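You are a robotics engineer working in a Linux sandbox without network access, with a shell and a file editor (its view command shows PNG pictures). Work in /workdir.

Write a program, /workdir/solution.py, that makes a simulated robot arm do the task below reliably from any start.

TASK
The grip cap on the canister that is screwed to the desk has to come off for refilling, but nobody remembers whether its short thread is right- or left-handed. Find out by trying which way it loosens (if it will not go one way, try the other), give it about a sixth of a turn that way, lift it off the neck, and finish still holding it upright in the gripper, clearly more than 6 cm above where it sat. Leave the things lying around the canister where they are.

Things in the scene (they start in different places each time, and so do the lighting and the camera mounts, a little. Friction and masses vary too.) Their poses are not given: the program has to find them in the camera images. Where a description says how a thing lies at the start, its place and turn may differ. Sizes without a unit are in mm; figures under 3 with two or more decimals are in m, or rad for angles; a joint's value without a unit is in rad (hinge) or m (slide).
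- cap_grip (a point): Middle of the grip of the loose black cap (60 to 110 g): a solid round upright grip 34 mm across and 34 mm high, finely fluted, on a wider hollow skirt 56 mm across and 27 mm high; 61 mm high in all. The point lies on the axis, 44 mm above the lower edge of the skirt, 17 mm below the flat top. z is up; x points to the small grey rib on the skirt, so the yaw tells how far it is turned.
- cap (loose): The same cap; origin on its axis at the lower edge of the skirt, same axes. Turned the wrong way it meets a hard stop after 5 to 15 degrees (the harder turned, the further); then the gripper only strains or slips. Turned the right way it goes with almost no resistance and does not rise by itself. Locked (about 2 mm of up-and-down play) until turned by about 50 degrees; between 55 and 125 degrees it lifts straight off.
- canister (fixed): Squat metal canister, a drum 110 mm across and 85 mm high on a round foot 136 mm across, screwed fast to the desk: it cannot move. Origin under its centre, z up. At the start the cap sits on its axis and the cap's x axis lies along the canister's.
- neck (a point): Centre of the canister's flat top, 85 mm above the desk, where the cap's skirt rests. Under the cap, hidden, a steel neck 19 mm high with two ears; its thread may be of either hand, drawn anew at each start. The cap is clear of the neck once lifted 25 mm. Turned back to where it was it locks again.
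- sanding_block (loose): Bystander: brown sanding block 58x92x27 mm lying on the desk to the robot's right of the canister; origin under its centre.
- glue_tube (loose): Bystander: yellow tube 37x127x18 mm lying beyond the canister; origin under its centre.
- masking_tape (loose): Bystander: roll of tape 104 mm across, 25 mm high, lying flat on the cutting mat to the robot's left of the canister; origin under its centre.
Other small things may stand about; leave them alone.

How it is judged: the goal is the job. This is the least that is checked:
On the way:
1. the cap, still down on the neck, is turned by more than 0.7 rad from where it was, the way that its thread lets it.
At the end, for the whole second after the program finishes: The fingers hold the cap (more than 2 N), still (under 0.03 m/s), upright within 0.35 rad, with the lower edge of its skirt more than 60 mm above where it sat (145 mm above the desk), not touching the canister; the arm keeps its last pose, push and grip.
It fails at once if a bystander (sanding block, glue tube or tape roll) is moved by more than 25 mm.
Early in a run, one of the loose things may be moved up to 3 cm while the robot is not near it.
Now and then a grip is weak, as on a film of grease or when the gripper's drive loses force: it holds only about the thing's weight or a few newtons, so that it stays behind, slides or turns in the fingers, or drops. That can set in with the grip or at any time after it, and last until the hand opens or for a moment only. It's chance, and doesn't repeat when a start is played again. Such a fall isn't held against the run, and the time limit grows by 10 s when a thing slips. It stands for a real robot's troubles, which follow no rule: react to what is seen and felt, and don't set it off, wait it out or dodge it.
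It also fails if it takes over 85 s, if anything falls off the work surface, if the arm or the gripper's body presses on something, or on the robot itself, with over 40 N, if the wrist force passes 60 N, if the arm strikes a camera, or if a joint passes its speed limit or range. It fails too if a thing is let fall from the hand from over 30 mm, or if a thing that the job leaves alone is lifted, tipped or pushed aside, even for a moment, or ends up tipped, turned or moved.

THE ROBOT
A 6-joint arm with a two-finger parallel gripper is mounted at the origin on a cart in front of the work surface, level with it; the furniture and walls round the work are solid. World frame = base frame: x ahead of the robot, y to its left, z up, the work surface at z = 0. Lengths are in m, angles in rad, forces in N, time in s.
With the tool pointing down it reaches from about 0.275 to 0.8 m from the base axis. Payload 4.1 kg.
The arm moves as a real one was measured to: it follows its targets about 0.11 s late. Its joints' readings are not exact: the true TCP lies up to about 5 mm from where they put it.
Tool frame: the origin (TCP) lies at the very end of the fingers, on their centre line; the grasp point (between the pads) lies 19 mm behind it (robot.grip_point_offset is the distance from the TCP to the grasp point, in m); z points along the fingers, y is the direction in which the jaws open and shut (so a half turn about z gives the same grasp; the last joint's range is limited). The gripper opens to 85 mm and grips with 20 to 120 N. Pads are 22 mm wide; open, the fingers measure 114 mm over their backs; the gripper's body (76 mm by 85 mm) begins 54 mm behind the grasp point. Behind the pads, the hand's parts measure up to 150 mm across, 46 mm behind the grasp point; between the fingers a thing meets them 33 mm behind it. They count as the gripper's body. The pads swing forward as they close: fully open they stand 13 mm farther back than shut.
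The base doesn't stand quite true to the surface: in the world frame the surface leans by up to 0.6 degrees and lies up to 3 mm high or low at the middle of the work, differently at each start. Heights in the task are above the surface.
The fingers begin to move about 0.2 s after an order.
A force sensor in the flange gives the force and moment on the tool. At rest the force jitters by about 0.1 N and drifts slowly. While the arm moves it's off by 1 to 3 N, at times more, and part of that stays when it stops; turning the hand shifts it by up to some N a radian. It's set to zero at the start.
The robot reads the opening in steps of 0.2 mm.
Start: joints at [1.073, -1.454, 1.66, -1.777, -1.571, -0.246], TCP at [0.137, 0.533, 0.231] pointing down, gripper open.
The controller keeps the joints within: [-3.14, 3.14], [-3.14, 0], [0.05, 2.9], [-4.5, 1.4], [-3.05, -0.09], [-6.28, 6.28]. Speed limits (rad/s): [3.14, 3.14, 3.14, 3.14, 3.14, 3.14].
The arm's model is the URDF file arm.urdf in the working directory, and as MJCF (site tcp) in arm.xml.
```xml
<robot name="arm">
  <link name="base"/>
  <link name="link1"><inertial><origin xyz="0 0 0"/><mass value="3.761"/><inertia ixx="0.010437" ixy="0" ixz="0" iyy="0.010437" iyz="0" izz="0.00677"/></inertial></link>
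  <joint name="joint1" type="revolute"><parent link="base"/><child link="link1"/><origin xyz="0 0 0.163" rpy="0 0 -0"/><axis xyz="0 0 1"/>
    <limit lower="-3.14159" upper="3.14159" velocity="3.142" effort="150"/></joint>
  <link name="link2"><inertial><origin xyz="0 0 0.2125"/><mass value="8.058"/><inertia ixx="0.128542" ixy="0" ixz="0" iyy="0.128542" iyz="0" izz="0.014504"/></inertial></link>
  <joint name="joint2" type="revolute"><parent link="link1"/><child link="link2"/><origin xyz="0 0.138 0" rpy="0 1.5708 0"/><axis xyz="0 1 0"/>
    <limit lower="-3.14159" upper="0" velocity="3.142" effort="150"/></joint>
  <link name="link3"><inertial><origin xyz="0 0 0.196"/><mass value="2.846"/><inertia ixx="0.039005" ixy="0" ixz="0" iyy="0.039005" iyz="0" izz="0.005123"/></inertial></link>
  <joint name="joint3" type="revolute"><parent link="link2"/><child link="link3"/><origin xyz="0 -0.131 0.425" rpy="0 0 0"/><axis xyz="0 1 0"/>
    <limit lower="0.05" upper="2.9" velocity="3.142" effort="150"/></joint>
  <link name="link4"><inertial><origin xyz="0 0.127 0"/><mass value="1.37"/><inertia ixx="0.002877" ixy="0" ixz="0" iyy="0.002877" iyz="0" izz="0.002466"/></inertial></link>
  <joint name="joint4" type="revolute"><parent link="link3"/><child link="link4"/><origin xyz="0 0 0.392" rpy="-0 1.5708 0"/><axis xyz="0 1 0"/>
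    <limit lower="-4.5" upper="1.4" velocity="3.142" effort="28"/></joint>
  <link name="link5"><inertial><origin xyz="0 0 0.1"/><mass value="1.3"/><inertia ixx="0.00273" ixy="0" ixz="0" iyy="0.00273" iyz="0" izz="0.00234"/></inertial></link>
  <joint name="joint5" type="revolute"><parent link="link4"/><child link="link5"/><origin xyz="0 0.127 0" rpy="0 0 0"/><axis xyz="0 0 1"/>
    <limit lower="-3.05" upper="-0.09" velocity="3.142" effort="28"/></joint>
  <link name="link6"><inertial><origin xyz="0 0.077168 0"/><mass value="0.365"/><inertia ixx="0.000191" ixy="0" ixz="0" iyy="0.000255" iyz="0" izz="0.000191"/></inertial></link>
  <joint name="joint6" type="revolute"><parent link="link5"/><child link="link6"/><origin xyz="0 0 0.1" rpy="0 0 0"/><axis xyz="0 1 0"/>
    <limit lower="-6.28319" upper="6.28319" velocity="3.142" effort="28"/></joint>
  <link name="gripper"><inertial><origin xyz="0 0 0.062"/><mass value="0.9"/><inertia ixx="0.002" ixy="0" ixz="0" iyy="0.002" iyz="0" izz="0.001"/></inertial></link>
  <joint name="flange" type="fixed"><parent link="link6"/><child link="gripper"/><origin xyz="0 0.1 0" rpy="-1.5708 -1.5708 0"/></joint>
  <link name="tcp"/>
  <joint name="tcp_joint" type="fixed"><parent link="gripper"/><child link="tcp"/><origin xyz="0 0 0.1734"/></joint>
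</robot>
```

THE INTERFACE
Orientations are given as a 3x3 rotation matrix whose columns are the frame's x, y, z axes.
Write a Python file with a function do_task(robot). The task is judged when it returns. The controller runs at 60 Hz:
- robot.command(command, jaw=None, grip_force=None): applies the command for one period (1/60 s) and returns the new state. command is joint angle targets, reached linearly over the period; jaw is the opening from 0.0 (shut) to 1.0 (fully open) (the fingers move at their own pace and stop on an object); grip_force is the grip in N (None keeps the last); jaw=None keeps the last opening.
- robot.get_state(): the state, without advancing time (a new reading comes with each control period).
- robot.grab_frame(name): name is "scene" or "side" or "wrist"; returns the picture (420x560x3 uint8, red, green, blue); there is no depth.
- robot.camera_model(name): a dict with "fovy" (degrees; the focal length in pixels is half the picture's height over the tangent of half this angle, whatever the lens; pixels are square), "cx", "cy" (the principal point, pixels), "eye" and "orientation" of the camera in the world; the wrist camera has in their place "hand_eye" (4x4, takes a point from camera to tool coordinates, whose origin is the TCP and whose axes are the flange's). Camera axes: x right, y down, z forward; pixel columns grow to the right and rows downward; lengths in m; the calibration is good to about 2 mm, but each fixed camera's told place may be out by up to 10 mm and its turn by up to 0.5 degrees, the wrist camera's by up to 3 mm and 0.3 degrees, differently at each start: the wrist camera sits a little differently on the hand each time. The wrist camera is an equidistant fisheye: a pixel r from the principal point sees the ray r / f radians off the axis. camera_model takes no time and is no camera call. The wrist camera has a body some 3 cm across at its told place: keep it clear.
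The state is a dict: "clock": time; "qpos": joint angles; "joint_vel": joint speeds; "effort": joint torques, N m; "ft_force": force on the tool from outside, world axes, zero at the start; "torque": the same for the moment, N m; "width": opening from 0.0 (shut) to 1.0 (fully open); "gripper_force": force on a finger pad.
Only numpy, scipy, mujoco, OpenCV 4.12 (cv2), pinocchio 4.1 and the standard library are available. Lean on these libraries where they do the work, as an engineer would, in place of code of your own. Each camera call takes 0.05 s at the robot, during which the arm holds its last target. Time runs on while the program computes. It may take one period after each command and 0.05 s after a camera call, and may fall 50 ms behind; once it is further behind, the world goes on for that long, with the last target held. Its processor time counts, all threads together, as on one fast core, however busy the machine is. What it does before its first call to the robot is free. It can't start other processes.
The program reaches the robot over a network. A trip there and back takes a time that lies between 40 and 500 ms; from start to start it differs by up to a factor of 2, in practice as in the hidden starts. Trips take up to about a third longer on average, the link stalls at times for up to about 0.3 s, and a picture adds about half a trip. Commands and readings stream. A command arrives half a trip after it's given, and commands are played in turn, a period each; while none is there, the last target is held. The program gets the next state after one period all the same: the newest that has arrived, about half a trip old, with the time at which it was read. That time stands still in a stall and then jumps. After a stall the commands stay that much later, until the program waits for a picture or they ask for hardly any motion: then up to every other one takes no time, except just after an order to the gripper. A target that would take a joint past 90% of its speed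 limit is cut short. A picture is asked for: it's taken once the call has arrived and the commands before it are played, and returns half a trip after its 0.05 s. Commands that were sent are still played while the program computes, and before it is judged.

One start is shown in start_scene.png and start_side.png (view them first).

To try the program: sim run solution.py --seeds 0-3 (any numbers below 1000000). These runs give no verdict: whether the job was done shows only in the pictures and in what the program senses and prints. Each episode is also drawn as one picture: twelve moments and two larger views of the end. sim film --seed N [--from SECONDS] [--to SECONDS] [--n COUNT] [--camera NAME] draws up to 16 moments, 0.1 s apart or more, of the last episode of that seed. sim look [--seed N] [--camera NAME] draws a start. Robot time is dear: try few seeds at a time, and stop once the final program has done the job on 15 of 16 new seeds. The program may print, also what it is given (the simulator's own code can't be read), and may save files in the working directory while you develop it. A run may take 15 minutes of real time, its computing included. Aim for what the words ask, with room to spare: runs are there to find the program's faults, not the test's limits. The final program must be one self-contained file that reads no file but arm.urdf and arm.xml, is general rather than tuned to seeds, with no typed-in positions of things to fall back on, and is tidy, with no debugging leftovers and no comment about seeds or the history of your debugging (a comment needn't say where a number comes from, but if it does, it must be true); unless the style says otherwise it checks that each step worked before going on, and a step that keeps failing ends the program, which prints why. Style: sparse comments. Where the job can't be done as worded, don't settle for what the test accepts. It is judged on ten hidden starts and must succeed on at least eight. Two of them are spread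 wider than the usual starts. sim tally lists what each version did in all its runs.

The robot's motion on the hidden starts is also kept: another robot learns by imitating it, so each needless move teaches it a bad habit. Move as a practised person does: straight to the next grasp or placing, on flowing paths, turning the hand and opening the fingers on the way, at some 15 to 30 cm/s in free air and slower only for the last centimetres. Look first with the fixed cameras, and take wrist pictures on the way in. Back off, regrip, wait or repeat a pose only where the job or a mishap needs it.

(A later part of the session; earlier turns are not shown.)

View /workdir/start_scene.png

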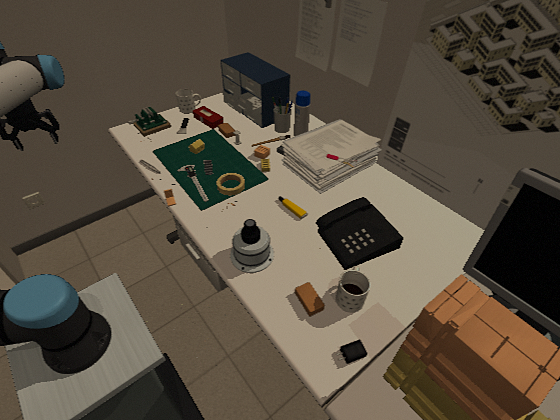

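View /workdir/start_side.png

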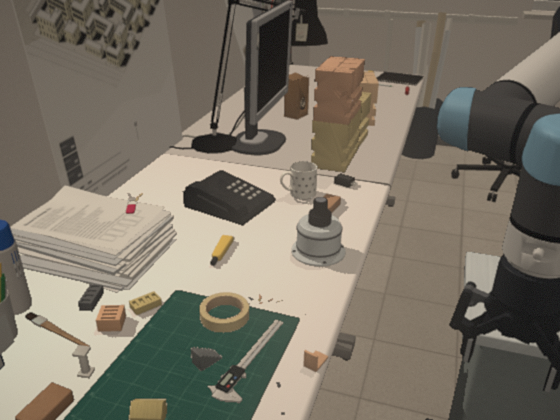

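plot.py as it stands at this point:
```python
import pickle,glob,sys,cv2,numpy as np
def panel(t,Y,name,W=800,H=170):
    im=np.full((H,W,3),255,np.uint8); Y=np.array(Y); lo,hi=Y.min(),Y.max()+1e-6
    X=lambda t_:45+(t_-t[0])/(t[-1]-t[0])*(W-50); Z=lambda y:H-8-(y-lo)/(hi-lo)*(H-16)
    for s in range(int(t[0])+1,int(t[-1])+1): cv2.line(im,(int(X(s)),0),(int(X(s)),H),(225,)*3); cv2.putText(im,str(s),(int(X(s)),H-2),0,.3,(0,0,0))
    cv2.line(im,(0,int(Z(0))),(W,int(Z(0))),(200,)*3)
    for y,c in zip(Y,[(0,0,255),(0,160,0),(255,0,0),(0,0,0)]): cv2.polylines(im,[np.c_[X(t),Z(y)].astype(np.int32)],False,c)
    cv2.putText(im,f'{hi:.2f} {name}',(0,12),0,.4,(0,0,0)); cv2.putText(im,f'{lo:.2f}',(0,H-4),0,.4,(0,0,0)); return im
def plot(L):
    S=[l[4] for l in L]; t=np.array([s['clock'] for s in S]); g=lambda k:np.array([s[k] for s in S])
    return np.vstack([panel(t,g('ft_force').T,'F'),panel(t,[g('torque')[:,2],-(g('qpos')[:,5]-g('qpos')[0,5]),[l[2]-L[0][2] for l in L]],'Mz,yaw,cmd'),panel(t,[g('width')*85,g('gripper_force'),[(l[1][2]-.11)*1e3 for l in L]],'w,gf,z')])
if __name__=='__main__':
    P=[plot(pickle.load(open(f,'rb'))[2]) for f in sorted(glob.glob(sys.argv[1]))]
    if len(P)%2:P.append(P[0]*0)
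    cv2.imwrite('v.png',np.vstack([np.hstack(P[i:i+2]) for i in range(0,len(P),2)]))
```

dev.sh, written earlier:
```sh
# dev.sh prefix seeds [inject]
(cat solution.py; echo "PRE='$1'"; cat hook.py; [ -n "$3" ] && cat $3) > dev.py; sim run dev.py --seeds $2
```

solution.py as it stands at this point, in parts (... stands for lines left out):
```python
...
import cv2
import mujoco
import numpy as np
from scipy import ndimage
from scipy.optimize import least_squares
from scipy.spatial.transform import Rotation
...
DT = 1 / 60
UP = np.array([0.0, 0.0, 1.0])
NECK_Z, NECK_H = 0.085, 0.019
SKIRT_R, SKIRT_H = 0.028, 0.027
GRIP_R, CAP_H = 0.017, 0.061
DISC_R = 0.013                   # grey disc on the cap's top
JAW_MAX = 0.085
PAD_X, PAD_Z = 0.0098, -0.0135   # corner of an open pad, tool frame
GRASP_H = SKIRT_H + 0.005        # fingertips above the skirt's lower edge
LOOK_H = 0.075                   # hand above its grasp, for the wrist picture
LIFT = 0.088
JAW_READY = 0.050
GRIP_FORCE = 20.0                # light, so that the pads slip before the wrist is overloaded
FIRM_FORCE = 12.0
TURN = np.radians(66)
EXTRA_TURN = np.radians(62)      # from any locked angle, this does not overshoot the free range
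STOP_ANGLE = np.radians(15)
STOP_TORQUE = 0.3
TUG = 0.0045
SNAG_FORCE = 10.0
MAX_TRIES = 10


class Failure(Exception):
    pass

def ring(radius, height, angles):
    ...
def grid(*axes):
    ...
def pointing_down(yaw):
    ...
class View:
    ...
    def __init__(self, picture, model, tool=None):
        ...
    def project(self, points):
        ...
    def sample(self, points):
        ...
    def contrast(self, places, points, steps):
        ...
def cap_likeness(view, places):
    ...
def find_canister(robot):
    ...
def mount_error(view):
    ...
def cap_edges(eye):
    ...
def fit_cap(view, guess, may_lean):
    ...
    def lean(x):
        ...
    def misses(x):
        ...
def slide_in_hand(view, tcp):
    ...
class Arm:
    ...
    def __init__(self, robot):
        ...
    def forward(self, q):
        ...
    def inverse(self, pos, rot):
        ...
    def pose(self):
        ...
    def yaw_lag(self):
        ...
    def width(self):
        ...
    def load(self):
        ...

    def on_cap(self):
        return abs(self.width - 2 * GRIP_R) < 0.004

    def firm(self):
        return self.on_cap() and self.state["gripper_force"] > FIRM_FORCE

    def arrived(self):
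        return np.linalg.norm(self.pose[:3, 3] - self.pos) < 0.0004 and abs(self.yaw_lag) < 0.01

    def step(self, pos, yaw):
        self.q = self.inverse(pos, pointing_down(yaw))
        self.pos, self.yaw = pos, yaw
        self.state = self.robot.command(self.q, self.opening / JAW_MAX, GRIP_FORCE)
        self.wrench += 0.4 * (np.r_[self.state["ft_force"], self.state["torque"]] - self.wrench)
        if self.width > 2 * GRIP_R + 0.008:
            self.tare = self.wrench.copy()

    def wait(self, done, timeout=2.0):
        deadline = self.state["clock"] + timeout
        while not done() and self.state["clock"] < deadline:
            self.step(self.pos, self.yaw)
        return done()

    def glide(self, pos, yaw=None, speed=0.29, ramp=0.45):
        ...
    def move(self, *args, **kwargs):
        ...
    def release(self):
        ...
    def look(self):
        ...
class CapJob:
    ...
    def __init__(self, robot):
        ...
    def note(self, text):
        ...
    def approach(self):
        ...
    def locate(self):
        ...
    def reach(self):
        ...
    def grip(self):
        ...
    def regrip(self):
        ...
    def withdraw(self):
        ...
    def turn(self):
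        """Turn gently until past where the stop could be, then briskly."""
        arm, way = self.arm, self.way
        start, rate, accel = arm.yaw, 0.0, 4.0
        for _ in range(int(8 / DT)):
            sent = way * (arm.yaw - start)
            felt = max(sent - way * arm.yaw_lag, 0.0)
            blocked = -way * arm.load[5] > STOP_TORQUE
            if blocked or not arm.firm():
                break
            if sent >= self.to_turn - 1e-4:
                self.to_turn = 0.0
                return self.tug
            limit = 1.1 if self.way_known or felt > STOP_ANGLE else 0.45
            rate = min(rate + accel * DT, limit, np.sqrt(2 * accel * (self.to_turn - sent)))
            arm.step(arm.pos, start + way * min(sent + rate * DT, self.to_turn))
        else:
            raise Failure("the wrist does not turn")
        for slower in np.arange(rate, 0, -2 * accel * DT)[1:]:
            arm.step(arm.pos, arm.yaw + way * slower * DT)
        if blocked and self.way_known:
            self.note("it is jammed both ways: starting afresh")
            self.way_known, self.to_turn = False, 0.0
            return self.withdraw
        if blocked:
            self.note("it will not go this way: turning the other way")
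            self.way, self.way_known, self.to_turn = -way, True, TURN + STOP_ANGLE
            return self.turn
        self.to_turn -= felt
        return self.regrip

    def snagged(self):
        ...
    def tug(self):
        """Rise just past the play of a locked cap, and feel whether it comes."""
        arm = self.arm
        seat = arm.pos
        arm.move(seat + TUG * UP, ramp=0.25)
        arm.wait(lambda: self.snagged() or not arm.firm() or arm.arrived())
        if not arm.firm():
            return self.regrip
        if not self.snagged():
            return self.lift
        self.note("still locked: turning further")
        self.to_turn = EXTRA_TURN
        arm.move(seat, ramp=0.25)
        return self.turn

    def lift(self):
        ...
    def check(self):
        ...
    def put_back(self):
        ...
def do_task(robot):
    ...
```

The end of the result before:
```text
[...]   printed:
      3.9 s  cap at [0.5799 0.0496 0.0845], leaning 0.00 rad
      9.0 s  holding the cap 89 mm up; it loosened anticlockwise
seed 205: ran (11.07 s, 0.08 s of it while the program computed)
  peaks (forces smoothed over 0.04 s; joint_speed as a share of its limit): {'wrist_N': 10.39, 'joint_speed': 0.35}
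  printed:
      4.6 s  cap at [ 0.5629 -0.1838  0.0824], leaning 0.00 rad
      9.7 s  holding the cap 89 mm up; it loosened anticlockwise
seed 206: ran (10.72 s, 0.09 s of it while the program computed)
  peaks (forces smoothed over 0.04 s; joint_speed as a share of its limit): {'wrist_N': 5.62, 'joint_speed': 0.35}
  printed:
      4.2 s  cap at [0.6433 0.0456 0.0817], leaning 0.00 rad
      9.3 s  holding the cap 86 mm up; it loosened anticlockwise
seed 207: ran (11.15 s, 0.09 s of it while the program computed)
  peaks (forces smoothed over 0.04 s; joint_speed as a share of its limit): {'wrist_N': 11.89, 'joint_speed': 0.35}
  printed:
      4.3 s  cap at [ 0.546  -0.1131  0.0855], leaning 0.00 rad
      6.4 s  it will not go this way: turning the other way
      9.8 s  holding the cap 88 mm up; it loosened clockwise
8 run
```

```bash
cd /workdir; sim run solution.py --seeds 208-215 | grep -v drawn; python3 - <<'E'
import cv2,glob,numpy as np
T=[]
for s in range(200,216):
    im=cv2.imread(sorted(glob.glob(f'pics/film_*_{s}.png'))[-1])[675:,600:]
    t=cv2.resize(im[40:370,130:460],(400,400)); cv2.putText(t,str(s),(5,20),0,.7,(0,255,255),2); T.append(t)
cv2.imwrite('v.png',np.vstack([np.hstack(T[i:i+4]) for i in range(0,16,4)]))
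E
sim tally
```

View /workdir/v.png

```text
seed 208: ran (13.71 s, 0.1 s of it while the program computed)
  peaks (forces smoothed over 0.04 s; joint_speed as a share of its limit): {'wrist_N': 10.94, 'joint_speed': 0.35}
  printed:
      4.5 s  cap at [0.6595 0.0928 0.0858], leaning 0.00 rad
      7.0 s  it will not go this way: turning the other way
     12.2 s  holding the cap 88 mm up; it loosened clockwise
seed 209: ran (11.27 s, 0.09 s of it while the program computed)
  peaks (forces smoothed over 0.04 s; joint_speed as a share of its limit): {'wrist_N': 7.19, 'joint_speed': 0.35}
  printed:
      4.4 s  cap at [ 0.5738 -0.017   0.0842], leaning 0.00 rad
      9.8 s  holding the cap 89 mm up; it loosened anticlockwise
seed 210: ran (23.04 s, 0.1 s of it while the program computed)
  peaks (forces smoothed over 0.04 s; joint_speed as a share of its limit): {'wrist_N': 45.2, 'joint_speed': 0.35}
  printed:
      4.5 s  cap at [ 0.4966 -0.0328  0.0819], leaning 0.00 rad
     10.1 s  the cap slipped out of the fingers
     11.5 s  cap at [ 0.4969 -0.032   0.0802], leaning 0.01 rad
     13.6 s  still locked: turning further
     14.5 s  it will not go this way: turning the other way
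     15.9 s  it is jammed both ways: starting afresh
     17.9 s  cap at [ 0.4957 -0.0317  0.0825], leaning 0.01 rad
     21.6 s  holding the cap 89 mm up; it loosened clockwise
seed 211: ran (11.92 s, 0.07 s of it while the program computed)
  peaks (forces smoothed over 0.04 s; joint_speed as a share of its limit): {'wrist_N': 14.72, 'joint_speed': 0.35}
  printed:
      4.5 s  cap at [0.6594 0.0193 0.0825], leaning 0.00 rad
      6.8 s  it will not go this way: turning the other way
     10.5 s  holding the cap 89 mm up; it loosened clockwise
seed 212: ran (11.12 s, 0.06 s of it while the program computed)
  peaks (forces smoothed over 0.04 s; joint_speed as a share of its limit): {'wrist_N': 16.45, 'joint_speed': 0.35}
  printed:
      4.1 s  cap at [ 0.4953 -0.0844  0.0844], leaning 0.00 rad
      6.2 s  it will not go this way: turning the other way
      9.7 s  holding the cap 88 mm up; it loosened clockwise
seed 213: ran (10.57 s, 0.1 s of it while the program computed)
  peaks (forces smoothed over 0.04 s; joint_speed as a share of its limit): {'wrist_N': 4.78, 'joint_speed': 0.35}
  printed:
      4.1 s  cap at [0.5953 0.028  0.0844], leaning 0.00 rad
      9.2 s  holding the cap 87 mm up; it loosened anticlockwise
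seed 214: ran (10.77 s, 0.09 s of it while the program computed)
  peaks (forces smoothed over 0.04 s; joint_speed as a share of its limit): {'wrist_N': 8.64, 'joint_speed': 0.35}
  printed:
      4.0 s  cap at [0.5694 0.0564 0.0843], leaning 0.00 rad
      9.4 s  holding the cap 88 mm up; it loosened anticlockwise
seed 215: ran (11.67 s, 0.07 s of it while the program computed)
  peaks (forces smoothed over 0.04 s; joint_speed as a share of its limit): {'wrist_N': 8.96, 'joint_speed': 0.35}
  printed:
      4.8 s  cap at [ 0.5449 -0.1804  0.0829], leaning 0.00 rad
     10.2 s  holding the cap 89 mm up; it loosened anticlockwise
8 run
version 1, grab.py: 8 runs, on seeds 0-7; peak wrist force 0 N, highest fall 0 mm, largest shift of a thing to be left alone 0 mm
version 2, e1.py: 4 runs, on seeds 0-3; peak wrist force 1 N, highest fall 0 mm, largest shift of a thing to be left alone 0 mm
version 3, e2.py: 4 runs, on seeds 0-3; peak wrist force 28 N, highest fall 0 mm, largest shift of a thing to be left alone 0 mm
version 4, dev.py: 6 runs, on seeds 0-5; peak wrist force 14 N, highest fall 0 mm, largest shift of a thing to be left alone 0 mm
version 5, dev.py: 4 runs, on seeds 0-3; peak wrist force 64 N, highest fall 47 mm, largest shift of a thing to be left alone 0 mm
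version 6, dev.py: 5 runs, on seeds 10-14; peak wrist force 13 N, highest fall 49 mm, largest shift of a thing to be left alone 0 mm
version 7, dev.py: 2 runs, on seeds 15-16; peak wrist force 35 N, highest fall 10 mm, largest shift of a thing to be left alone 0 mm
version 8, dev.py: 2 runs, on seeds 15,17; peak wrist force 58 N, highest fall 6 mm, largest shift of a thing to be left alone 0 mm
version 9, dev.py: 4 runs, on seeds 1,3,12,18; peak wrist force 25 N, highest fall 0 mm, largest shift of a thing to be left alone 0 mm
version 10, solution.py: 8 runs, on seeds 100-107; peak wrist force 16 N, highest fall 0 mm, largest shift of a thing to be left alone 0 mm
version 11, solution.py as it stands: 16 runs, on seeds 200-215; peak wrist force 45 N, highest fall 0 mm, largest shift of a thing to be left alone 0 mm
```

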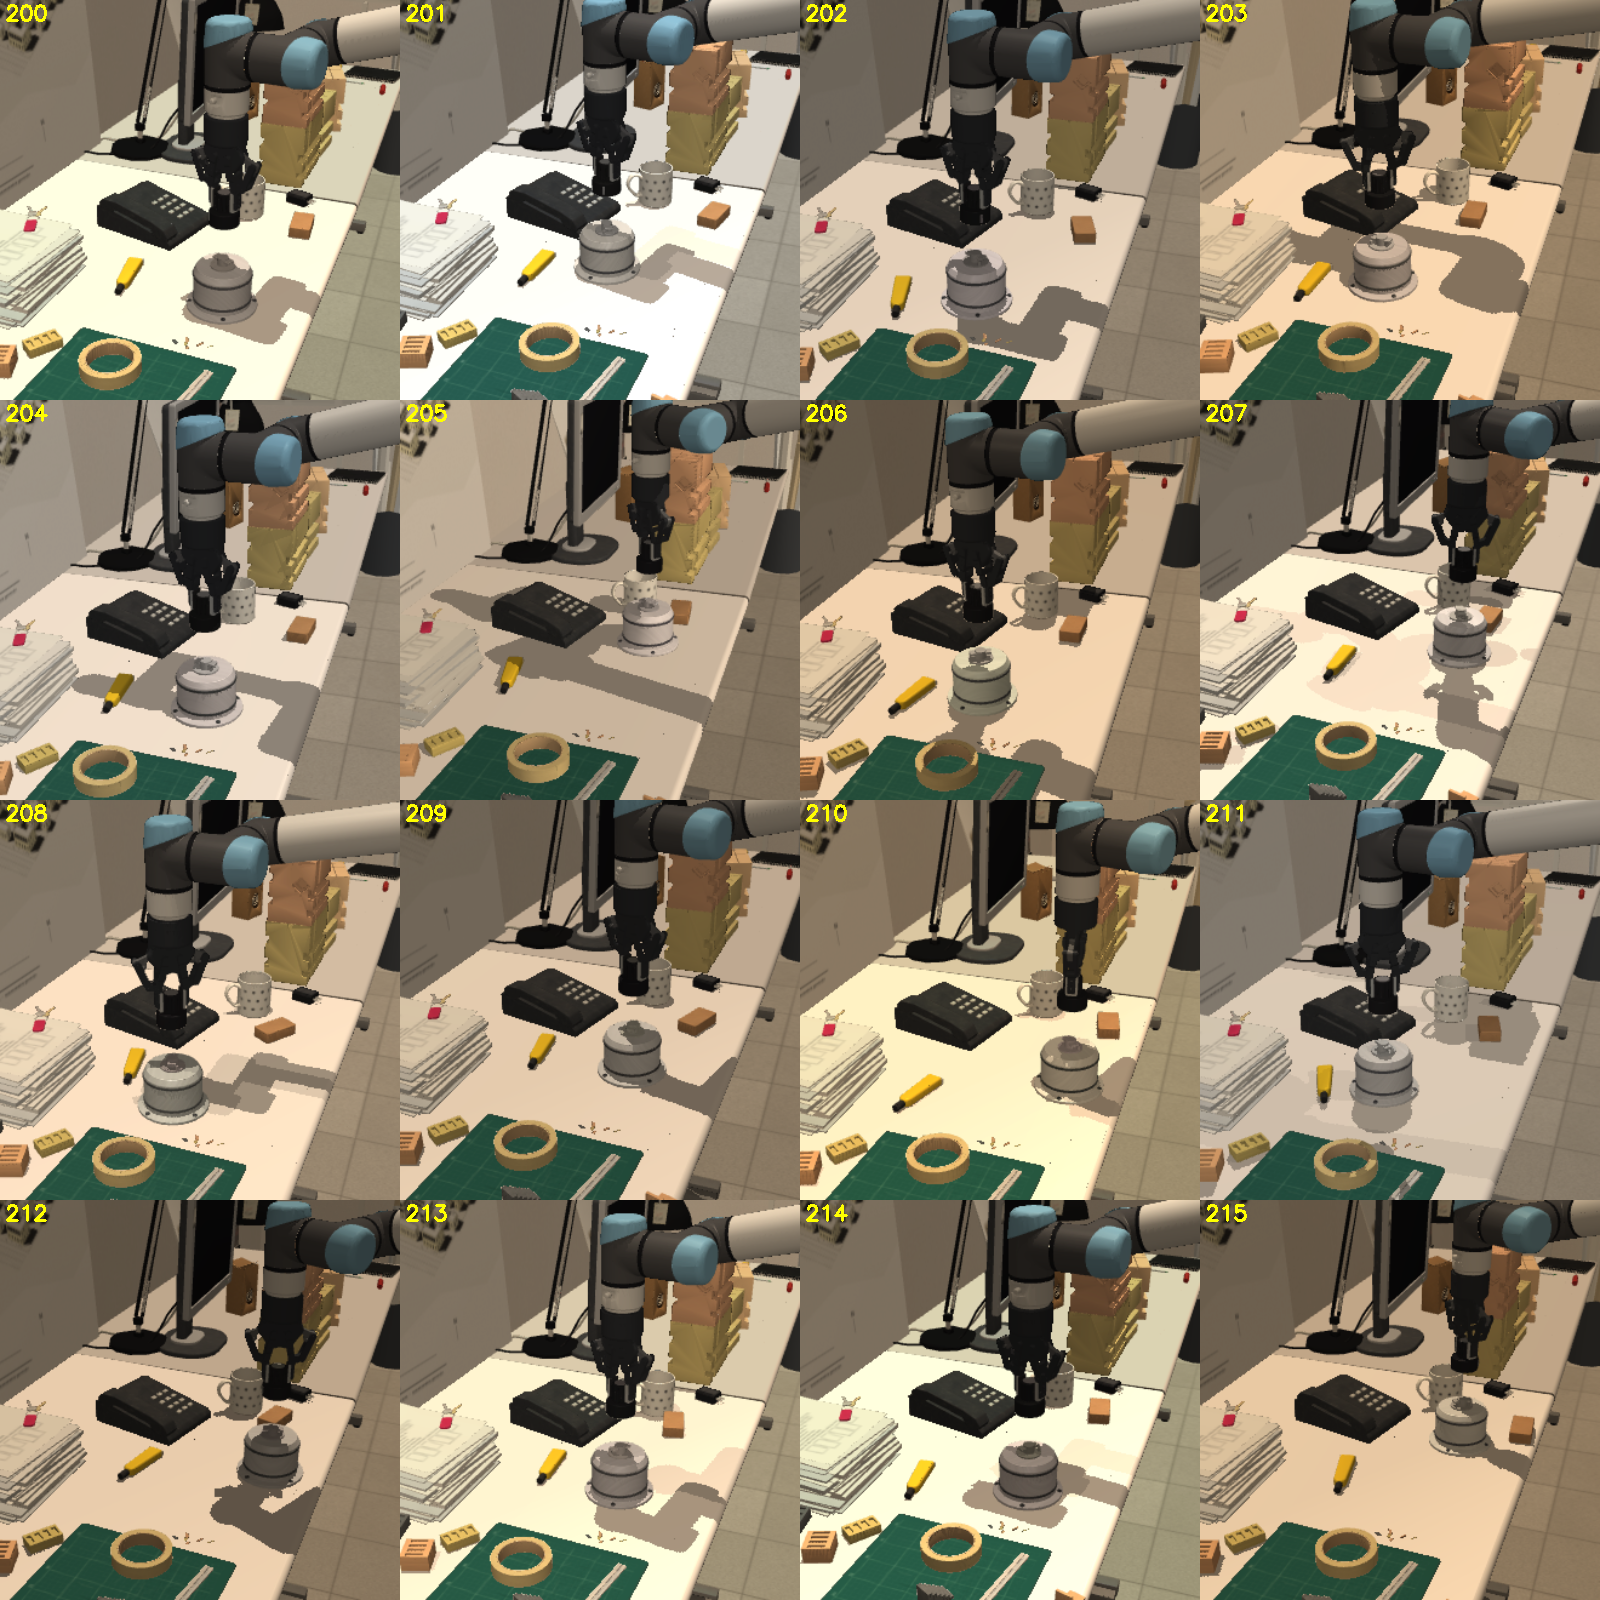

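```bash
cd /workdir; cat > inj4.py <<'E'
# first grasp does not bite, but reads as firm
_c=Spy.command; PH=[0]
def _cmd(s,q,j=None,f=None):
    a=ARM[0]
    if PH[0]==0 and j==0: PH[0]=1
    if PH[0]==1 and a.pos[2]>.175: PH[0]=2
    if PH[0]==1:
        st=dict(_c(s,q,.0365/.085,f))
        if st['width']*85<37.5: st['gripper_force']=22.
        return st
    return _c(s,q,j,f)
Spy.command=_cmd
E
bash dev.sh h 210,207 inj4.py | grep -v drawn; python3 plot.py 'data/h_0.?????.pkl'
```

View /workdir/v.png

```text
seed 210: ran (23.8 s, 0.08 s of it while the program computed)
  peaks (forces smoothed over 0.04 s; joint_speed as a share of its limit): {'wrist_N': 44.23, 'joint_speed': 0.35}
  printed:
    tag 0.13994
      4.5 s  cap at [ 0.4966 -0.0328  0.0817], leaning 0.00 rad
     10.0 s  the cap slipped out of the fingers
     11.4 s  cap at [ 0.4967 -0.0322  0.0803], leaning 0.01 rad
     13.5 s  still locked: turning further
     14.7 s  it will not go this way: turning the other way
     16.1 s  it is jammed both ways: starting afresh
     18.1 s  cap at [ 0.4956 -0.0316  0.0824], leaning 0.01 rad
     22.3 s  holding the cap 89 mm up; it loosened clockwise
seed 207: ran (19.67 s, 0.08 s of it while the program computed)
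  peaks (forces smoothed over 0.04 s; joint_speed as a share of its limit): {'wrist_N': 28.04, 'joint_speed': 0.35}
  printed:
    tag 0.14293
      4.2 s  cap at [ 0.5457 -0.1131  0.0856], leaning 0.00 rad
      9.2 s  the cap slipped out of the fingers
     10.3 s  cap at [ 0.5461 -0.113   0.0845], leaning 0.01 rad
     12.2 s  still locked: turning further
     13.2 s  it will not go this way: turning the other way
     18.3 s  holding the cap 89 mm up; it loosened clockwise
2 run
```

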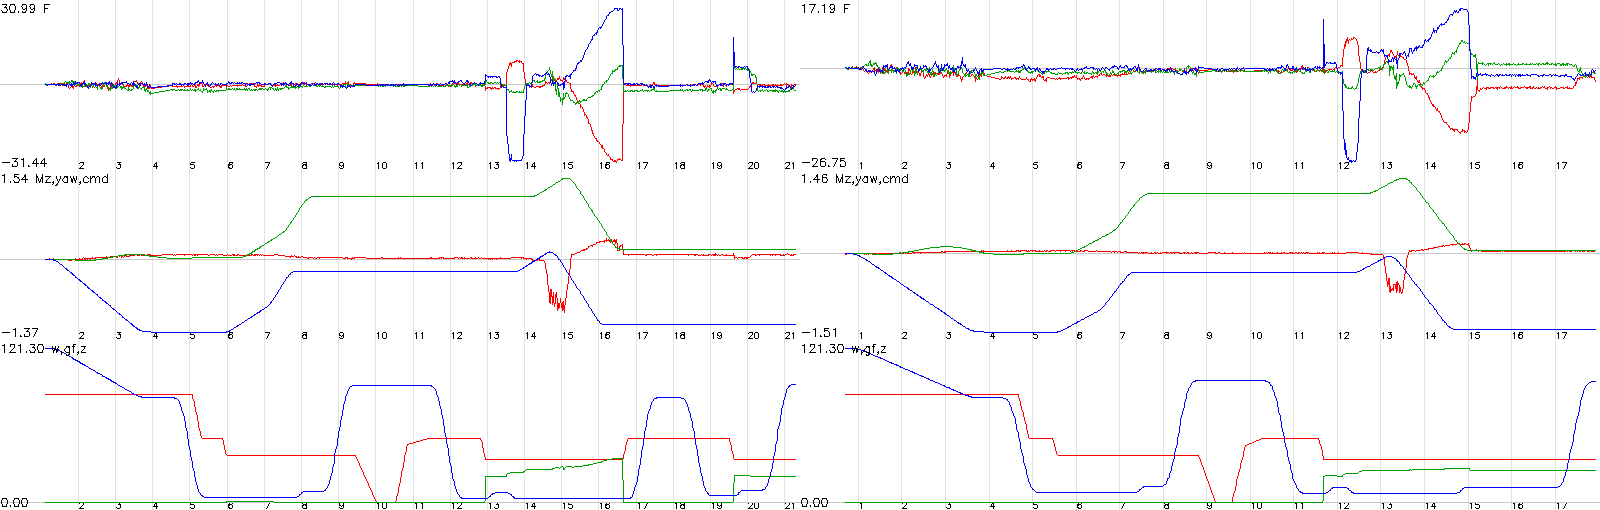

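```bash
cd /workdir; cat > t8.py <<'E'
from solution import *
import pickle,glob,sys
np.set_printoptions(precision=2,suppress=True,linewidth=170)
class R: 
    def get_state(s): return {'qpos':np.zeros(6)}
A=Arm(R())
for f,t0,t1 in(('h_0.13994',12.6,16.8),('h_0.14293',11.4,15.8),('a_0.16198',5.4,8.8)):
    m,P,L=pickle.load(open(f'data/{f}.pkl','rb')); print(f); ref=None
    for l in L[::9]:
        s=l[4]
        if t0<s['clock']<t1:
            T=A.forward(s['qpos']); 
            if ref is None: ref=l[1]
            print(round(s['clock'],2),'yaw %.2f'%np.arctan2(T[1,0],T[0,0]),'pos',(T[:3,3]-ref)*1e3,'tilt',np.degrees(T[:2,2]),'F',s['ft_force'].round(1),'M',s['torque'],round(s['gripper_force'],1),round(s['width']*85,1))
E
python3 t8.py
```

```text
h_0.13994
12.62 yaw 1.10 pos [-0.15  0.02  6.18] tilt [-0.04  0.02] F [ 0.4 -0.   0.2] M [-0.01  0.01  0.02] 0.0 50.1
12.78 yaw 1.10 pos [-0.1   0.04  0.61] tilt [-0.03  0.01] F [-0.5 -0.1  0.4] M [-0.01  0.02  0.01] 0.0 50.1
12.93 yaw 1.10 pos [-0.03  0.02 -0.  ] tilt [-0.01  0.01] F [ 0.3 -0.6  0.2] M [-0.01  0.01  0.01] 0.0 36.9
13.07 yaw 1.10 pos [0.01 0.09 0.1 ] tilt [0.01 0.01] F [-1.4  0.9  3. ] M [0.28 0.4  0.01] 20.0 33.3
13.22 yaw 1.10 pos [0.01 0.08 0.1 ] tilt [0.01 0.01] F [-1.8  0.7  3.1] M [0.28 0.4  0.02] 20.0 33.3
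13.38 yaw 1.10 pos [-0.04  0.1   0.14] tilt [-0.    0.01] F [-0.1 -0.  -0.4] M [0.17 0.1  0.02] 20.0 33.3
13.53 yaw 1.10 pos [-0.17  0.09  2.38] tilt [-0.04  0.02] F [  4.   -1.8 -18.5] M [-0.5  -1.29  0.02] 21.7 33.3
13.68 yaw 1.10 pos [-0.81  0.24  2.68] tilt [-0.2   0.08] F [  9.1  -3.1 -30.9] M [-0.82 -2.58  0.03] 23.1 33.3
13.82 yaw 1.10 pos [-0.79  0.23  2.71] tilt [-0.21  0.08] F [  9.2  -3.2 -31. ] M [-0.85 -2.78  0.03] 23.2 33.3
13.97 yaw 1.10 pos [-0.76  0.19  2.62] tilt [-0.21  0.08] F [  7.4  -2.8 -25.5] M [-0.63 -2.17  0.03] 23.6 33.3
14.12 yaw 1.10 pos [-0.11  0.1   1.19] tilt [-0.03  0.02] F [-0.8  0.6 -0.7] M [0.23 0.16 0.01] 25.4 33.3
14.28 yaw 1.11 pos [-0.    0.14  0.16] tilt [0.   0.02] F [-1.2  1.6  4.1] M [ 0.56  0.47 -0.03] 25.8 33.3
14.43 yaw 1.16 pos [0.06 0.15 0.17] tilt [0.02 0.01] F [-0.8  0.9  3.7] M [ 0.49  0.4  -0.02] 25.8 33.3
14.57 yaw 1.23 pos [0.16 0.25 0.2 ] tilt [0.04 0.03] F [1.1 3.5 4.1] M [ 1.22  0.   -0.14] 25.8 33.3
14.72 yaw 1.29 pos [0.23 0.46 0.21] tilt [0.05 0.05] F [ 1.7  3.2 -0.2] M [ 0.54 -0.45 -0.58] 25.4 33.3
14.88 yaw 1.36 pos [ 0.23 -0.09  0.18] tilt [ 0.04 -0.02] F [2.3 0.1 0.9] M [-0.58 -0.68 -0.83] 26.8 33.3
15.03 yaw 1.43 pos [ 0.24 -0.75  0.24] tilt [ 0.04 -0.1 ] F [ 1.3 -8.   0.1] M [-2.21 -0.48 -0.83] 27.8 33.3
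15.18 yaw 1.44 pos [ 0.31 -0.62  0.36] tilt [ 0.06 -0.08] F [ 0.7 -4.2  3.3] M [-1.35 -0.23 -0.42] 27.9 33.3
15.32 yaw 1.35 pos [ 0.05 -0.81  0.34] tilt [ 0.02 -0.11] F [-3.6 -7.4  5.7] M [-1.93  0.99  0.1 ] 27.6 33.3
15.47 yaw 1.20 pos [-0.18 -0.82  0.31] tilt [-0.02 -0.12] F [-7.7 -6.5  8.9] M [-1.84  2.15  0.13] 28.0 33.3
15.62 yaw 1.04 pos [-0.42 -0.76  0.3 ] tilt [-0.06 -0.11] F [-12.6  -6.1  12.8] M [-1.56  3.46  0.18] 28.7 33.3
15.78 yaw 0.87 pos [-0.66 -0.62  0.32] tilt [-0.09 -0.1 ] F [-16.4  -5.3  17.1] M [-1.07  4.81  0.26] 29.5 33.3
15.93 yaw 0.71 pos [-0.87 -0.43  0.35] tilt [-0.12 -0.08] F [-22.1  -2.7  20.9] M [-0.41  6.04  0.29] 30.5 33.3
16.07 yaw 0.54 pos [-1.06 -0.17  0.36] tilt [-0.14 -0.05] F [-25.5  -1.   23.3] M [0.35 7.08 0.34] 31.6 33.3
16.22 yaw 0.39 pos [-1.16  0.12  0.39] tilt [-0.15 -0.02] F [-28.2   1.   27.4] M [1.13 7.76 0.39] 33.1 33.3
16.38 yaw 0.22 pos [-1.26  0.43  0.4 ] tilt [-0.17  0.02] F [-30.5   5.5  29.7] M [2.1  8.28 0.32] 34.0 33.3
16.52 yaw 0.11 pos [-1.24  0.73  0.43] tilt [-0.16  0.05] F [-30.6   7.4  30.1] M [2.86 8.18 0.16] 34.3 33.3
16.67 yaw 0.09 pos [-0.87  0.63  0.41] tilt [-0.09  0.03] F [ 0.2 -2.7  0.3] M [-0.07 -0.14  0.09] 0.0 35.7
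h_0.14293
11.53 yaw 0.96 pos [-0.08  0.04  0.41] tilt [-0.02  0.01] F [-0.4 -0.5 -0.1] M [-0.02  0.01  0.01] 0.0 50.1
11.68 yaw 0.96 pos [ 0.   -0.01  0.03] tilt [-0.  0.] F [-0.1 -1.   0.6] M [-0.19 -0.23  0.01] 1.1 34.3
11.83 yaw 0.96 pos [ 0.11 -0.05  0.16] tilt [ 0.02 -0.01] F [-0.5 -1.   1.7] M [-0.05 -0.05  0.  ] 20.7 33.3
11.97 yaw 0.96 pos [ 0.1  -0.05  0.17] tilt [ 0.02 -0.01] F [-0.1 -1.   0.7] M [-0.08 -0.1   0.01] 20.6 33.3
12.12 yaw 0.96 pos [ 0.01 -0.03  2.22] tilt [-0.  0.] F [ 1.2 -1.7 -5.6] M [-0.3  -0.38  0.  ] 20.2 33.3
12.28 yaw 0.96 pos [-0.54  0.06  2.77] tilt [-0.15  0.07] F [  8.1  -5.7 -26.5] M [-1.28 -2.44  0.02] 22.5 33.3
12.43 yaw 0.96 pos [-0.53  0.07  2.78] tilt [-0.16  0.07] F [  8.2  -5.7 -26. ] M [-1.3  -2.55  0.02] 22.6 33.3
12.58 yaw 0.96 pos [-0.11  0.01  1.95] tilt [-0.04  0.02] F [-0.9 -0.4 -1. ] M [-0.03 -0.01  0.01] 24.6 33.3
12.72 yaw 0.96 pos [ 0.09 -0.02  0.41] tilt [ 0.02 -0.01] F [-1.1 -0.5  5.2] M [0.21 0.31 0.  ] 25.2 33.3
12.88 yaw 1.01 pos [ 0.25 -0.07  0.4 ] tilt [ 0.06 -0.02] F [-1.3  0.   4.5] M [ 0.19  0.06 -0.01] 25.2 33.3
13.03 yaw 1.08 pos [ 0.27 -0.05  0.43] tilt [ 0.06 -0.02] F [-0.1 -0.4  4.9] M [ 0.17  0.06 -0.01] 25.2 33.3
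13.18 yaw 1.15 pos [0.48 0.1  0.47] tilt [0.1 0. ] F [4.  1.3 1.7] M [ 0.25 -1.21 -0.48] 25.0 33.3
13.32 yaw 1.21 pos [ 0.48 -0.28  0.48] tilt [ 0.1  -0.05] F [ 3.  -3.3  2.6] M [-0.96 -0.89 -0.59] 25.0 33.3
13.47 yaw 1.26 pos [ 0.55 -0.45  0.61] tilt [ 0.12 -0.07] F [ 3.4 -2.   4.3] M [-0.57 -0.97 -0.77] 25.1 33.3
13.62 yaw 1.22 pos [ 0.39 -0.6   0.55] tilt [ 0.09 -0.09] F [ 0.6 -5.2  3.4] M [-1.41 -0.15 -0.01] 25.1 33.3
13.78 yaw 1.09 pos [ 0.1  -0.62  0.46] tilt [ 0.04 -0.09] F [-2.2 -4.4  5.8] M [-1.12  0.74  0.05] 25.2 33.3
13.93 yaw 0.92 pos [-0.02 -0.59  0.45] tilt [ 0.02 -0.08] F [-5.2 -4.6  5.9] M [-0.92  1.33  0.07] 25.4 33.3
14.08 yaw 0.76 pos [-0.18 -0.49  0.42] tilt [-0.01 -0.07] F [-7.9 -3.6  7.5] M [-0.55  2.08  0.09] 25.5 33.3
14.23 yaw 0.59 pos [-0.36 -0.35  0.36] tilt [-0.04 -0.05] F [-10.8  -2.4  10.3] M [-0.06  2.79  0.11] 25.7 33.3
14.38 yaw 0.43 pos [-0.45 -0.14  0.37] tilt [-0.05 -0.03] F [-13.4  -0.6  12.2] M [0.53 3.39 0.14] 25.9 33.3
14.53 yaw 0.26 pos [-0.52  0.12  0.39] tilt [-0.06 -0.  ] F [-16.    1.9  13.9] M [1.17 3.83 0.16] 26.1 33.3
14.68 yaw 0.10 pos [-0.55  0.35  0.41] tilt [-0.06  0.02] F [-18.1   3.9  16.1] M [1.79 4.09 0.18] 26.3 33.3
14.82 yaw -0.04 pos [-0.53  0.59  0.43] tilt [-0.06  0.04] F [-18.5   7.1  16.6] M [2.32 4.18 0.18] 26.5 33.3
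14.98 yaw -0.13 pos [-0.5   0.73  0.47] tilt [-0.05  0.06] F [-17.9   7.1  16.6] M [2.54 4.05 0.18] 26.6 33.3
15.13 yaw -0.14 pos [-0.71  0.81  1.52] tilt [-0.13  0.11] F [-7.9  3.3 -2.9] M [1.56 1.57 0.06] 24.6 33.3
15.28 yaw -0.14 pos [-0.35  0.42  3.92] tilt [-0.07  0.05] F [-5.8  1.5 -1.5] M [0.76 0.93 0.05] 24.6 33.3
15.43 yaw -0.14 pos [-0.35  0.36  4.11] tilt [-0.07  0.05] F [-5.5  1.1 -1.9] M [0.71 0.84 0.05] 24.6 33.3
15.58 yaw -0.14 pos [-0.34  0.38  4.14] tilt [-0.07  0.05] F [-5.5  1.3 -2.1] M [0.71 0.84 0.05] 24.6 33.3
15.72 yaw -0.14 pos [-0.36  0.37  4.13] tilt [-0.07  0.05] F [-5.7  1.1 -2.2] M [0.7  0.84 0.05] 24.6 33.3
a_0.16198
5.46 yaw -0.06 pos [-0.02  0.02  0.08] tilt [-0.01  0.  ] F [ 4.6 -1.4 -0. ] M [-0.11 -0.28 -0.12] 0.0 50.1
5.61 yaw -0.06 pos [-0.   -0.    0.02] tilt [ 0. -0.] F [ 4.2 -1.9 -0.6] M [-0.12 -0.29 -0.12] 0.0 41.7
5.76 yaw -0.06 pos [0.19 0.86 0.25] tilt [0.05 0.09] F [4.  5.3 4.2] M [ 2.12 -0.2  -0.14] 21.5 33.3
5.91 yaw -0.06 pos [0.17 0.87 0.24] tilt [0.04 0.09] F [4.  5.4 4.7] M [ 2.08 -0.2  -0.15] 21.5 33.3
6.06 yaw -0.04 pos [0.2  0.87 0.26] tilt [0.05 0.09] F [4.9 5.5 4.1] M [ 2.1  -0.35 -0.2 ] 21.5 33.3
6.21 yaw 0.01 pos [0.21 0.82 0.25] tilt [0.05 0.09] F [4.1 5.2 4.1] M [ 2.03 -0.28 -0.17] 21.5 33.3
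6.36 yaw 0.08 pos [0.21 0.77 0.26] tilt [0.05 0.08] F [4.5 5.3 4.1] M [ 1.9  -0.37 -0.19] 21.5 33.3
6.5 yaw 0.14 pos [0.46 0.62 0.29] tilt [0.09 0.07] F [9.3 4.  1.6] M [ 1.57 -1.54 -0.85] 21.4 33.3
6.65 yaw 0.21 pos [0.2  0.41 0.25] tilt [0.05 0.05] F [6.4 3.1 1.5] M [ 1.3  -0.94 -0.67] 21.6 33.3
6.8 yaw 0.25 pos [0.19 0.36 0.29] tilt [0.05 0.04] F [3.6 2.3 4.2] M [ 1.12 -0.19 -0.57] 22.0 33.3
6.95 yaw 0.19 pos [-0.06  0.58  0.19] tilt [0.   0.06] F [0.6 5.5 5.1] M [ 1.59  0.77 -0.01] 21.8 33.3
7.1 yaw 0.05 pos [-0.08  0.73  0.21] tilt [0.   0.07] F [-0.4  5.2  6.3] M [ 1.86  0.91 -0.  ] 21.8 33.3
7.25 yaw -0.12 pos [-0.08  0.88  0.18] tilt [0.   0.09] F [-0.1  5.4  7.8] M [2.18 0.97 0.  ] 21.9 33.3
7.41 yaw -0.29 pos [-0.06  1.03  0.22] tilt [0.01 0.11] F [0.3 6.1 7.4] M [ 2.51  0.86 -0.02] 22.0 33.3
7.56 yaw -0.45 pos [0.01 1.16 0.25] tilt [0.02 0.12] F [1.2 7.4 7.4] M [ 2.77  0.67 -0.05] 22.0 33.3
7.71 yaw -0.62 pos [0.05 1.28 0.25] tilt [0.03 0.13] F [1.9 7.  6.7] M [ 2.97  0.49 -0.07] 22.0 33.3
7.85 yaw -0.78 pos [0.11 1.35 0.28] tilt [0.04 0.14] F [2.8 7.  6.1] M [ 3.09  0.27 -0.08] 22.0 33.3
8.01 yaw -0.95 pos [0.18 1.4  0.3 ] tilt [0.05 0.15] F [4.1 8.4 6.7] M [ 3.26  0.01 -0.11] 21.9 33.3
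8.16 yaw -1.09 pos [0.25 1.47 0.32] tilt [0.06 0.15] F [4.1 7.6 6.5] M [ 3.34 -0.18 -0.11] 21.9 33.3
8.31 yaw -1.15 pos [0.29 1.44 0.41] tilt [0.06 0.15] F [5.8 6.6 2.9] M [ 3.04 -0.69 -0.14] 21.5 33.3
8.46 yaw -1.15 pos [0.12 1.28 2.57] tilt [0.01 0.15] F [ 7.9  4.2 -4.2] M [ 2.33 -1.29 -0.25] 21.3 33.3
8.61 yaw -1.16 pos [0.21 0.33 4.37] tilt [0.03 0.04] F [ 7.6 -2.6 -2.1] M [ 0.37 -1.15 -0.26] 21.2 33.3
8.76 yaw -1.16 pos [0.23 0.31 4.49] tilt [0.04 0.04] F [ 7.9 -2.9 -2.3] M [ 0.4  -1.29 -0.26] 21.2 33.3
```

```bash
cd /workdir; python3 - <<'E'
s=open('solution.py').read()
def rep(a,b):
    global s
    assert s.count(a)==1,a
    s=s.replace(a,b)
rep('''    def arrived(self):
        return np.linalg.norm(self.pose[:3, 3] - self.pos) < 0.0004 and abs(self.yaw_lag) < 0.01

''','''    def risen(self):
        return self.pose[2, 3] > self.pos[2] - 0.001

''')
rep("arm.arrived()","arm.risen()")
rep('''    def wait(self''','''    def twist(self, yaw):
        """Turn the hand, giving way sideways to whatever deflects the arm."""
        deflection = (self.pose[:3, 3] - self.pos) * [1, 1, 0]
        self.step(self.pos + GIVE_RATE * DT * deflection, yaw)

    def wait(self''')
rep("arm.step(arm.pos, start + way * min(sent + rate * DT, self.to_turn))","arm.twist(start + way * min(sent + rate * DT, self.to_turn))\n            self.cap[:2] = self.neck[:2] = arm.pos[:2]")
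rep("arm.step(arm.pos, arm.yaw + way * slower * DT)","arm.twist(arm.yaw + way * slower * DT)")
rep("TUG = 0.0045\n","GIVE_RATE = 10.0                 # per second\nTUG = 0.0045\n")
open('solution.py','w').write(s)
E
bash dev.sh i 210,207,107 inj4.py | grep -v drawn; bash dev.sh j 5 | grep -v drawn; python3 plot.py 'data/[ij]_0.?????.pkl'
```

View /workdir/v.png

```text
seed 210: ran (23.15 s, 0.08 s of it while the program computed)
  peaks (forces smoothed over 0.04 s; joint_speed as a share of its limit): {'wrist_N': 35.73, 'joint_speed': 0.35}
  printed:
    tag 0.13994
      4.5 s  cap at [ 0.4966 -0.0328  0.0817], leaning 0.00 rad
      9.9 s  the cap slipped out of the fingers
     11.3 s  cap at [ 0.4967 -0.0322  0.0802], leaning 0.01 rad
     13.5 s  still locked: turning further
     14.6 s  it will not go this way: turning the other way
     16.0 s  it is jammed both ways: starting afresh
     18.1 s  cap at [ 0.4957 -0.0313  0.0825], leaning 0.01 rad
     21.7 s  holding the cap 90 mm up; it loosened clockwise
seed 207: ran (17.85 s, 0.08 s of it while the program computed)
  peaks (forces smoothed over 0.04 s; joint_speed as a share of its limit): {'wrist_N': 29.27, 'joint_speed': 0.35}
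  printed:
    tag 0.14293
      4.2 s  cap at [ 0.5457 -0.1131  0.0856], leaning 0.00 rad
      9.2 s  the cap slipped out of the fingers
     10.2 s  cap at [ 0.5461 -0.1129  0.0846], leaning 0.01 rad
     12.1 s  still locked: turning further
     13.1 s  it will not go this way: turning the other way
     16.5 s  holding the cap 89 mm up; it loosened clockwise
seed 107: ran (19.57 s, 0.07 s of it while the program computed)
  peaks (forces smoothed over 0.04 s; joint_speed as a share of its limit): {'wrist_N': 35.44, 'joint_speed': 0.35}
  printed:
    tag 0.15803
      4.4 s  cap at [ 0.4803 -0.0382  0.0823], leaning 0.00 rad
      9.8 s  the cap slipped out of the fingers
     11.2 s  cap at [ 0.4806 -0.0378  0.081 ], leaning 0.01 rad
     13.3 s  still locked: turning further
     14.5 s  it will not go this way: turning the other way
     18.1 s  holding the cap 90 mm up; it loosened clockwise
3 run
seed 5: ran (11.17 s, 0.07 s of it while the program computed)
  peaks (forces smoothed over 0.04 s; joint_speed as a share of its limit): {'wrist_N': 11.96, 'joint_speed': 0.35}
  printed:
    tag 0.16198
      4.2 s  cap at [ 0.576  -0.0407  0.0817], leaning 0.00 rad
      6.4 s  it will not go this way: turning the other way
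      9.8 s  holding the cap 89 mm up; it loosened clockwise
1 run
```

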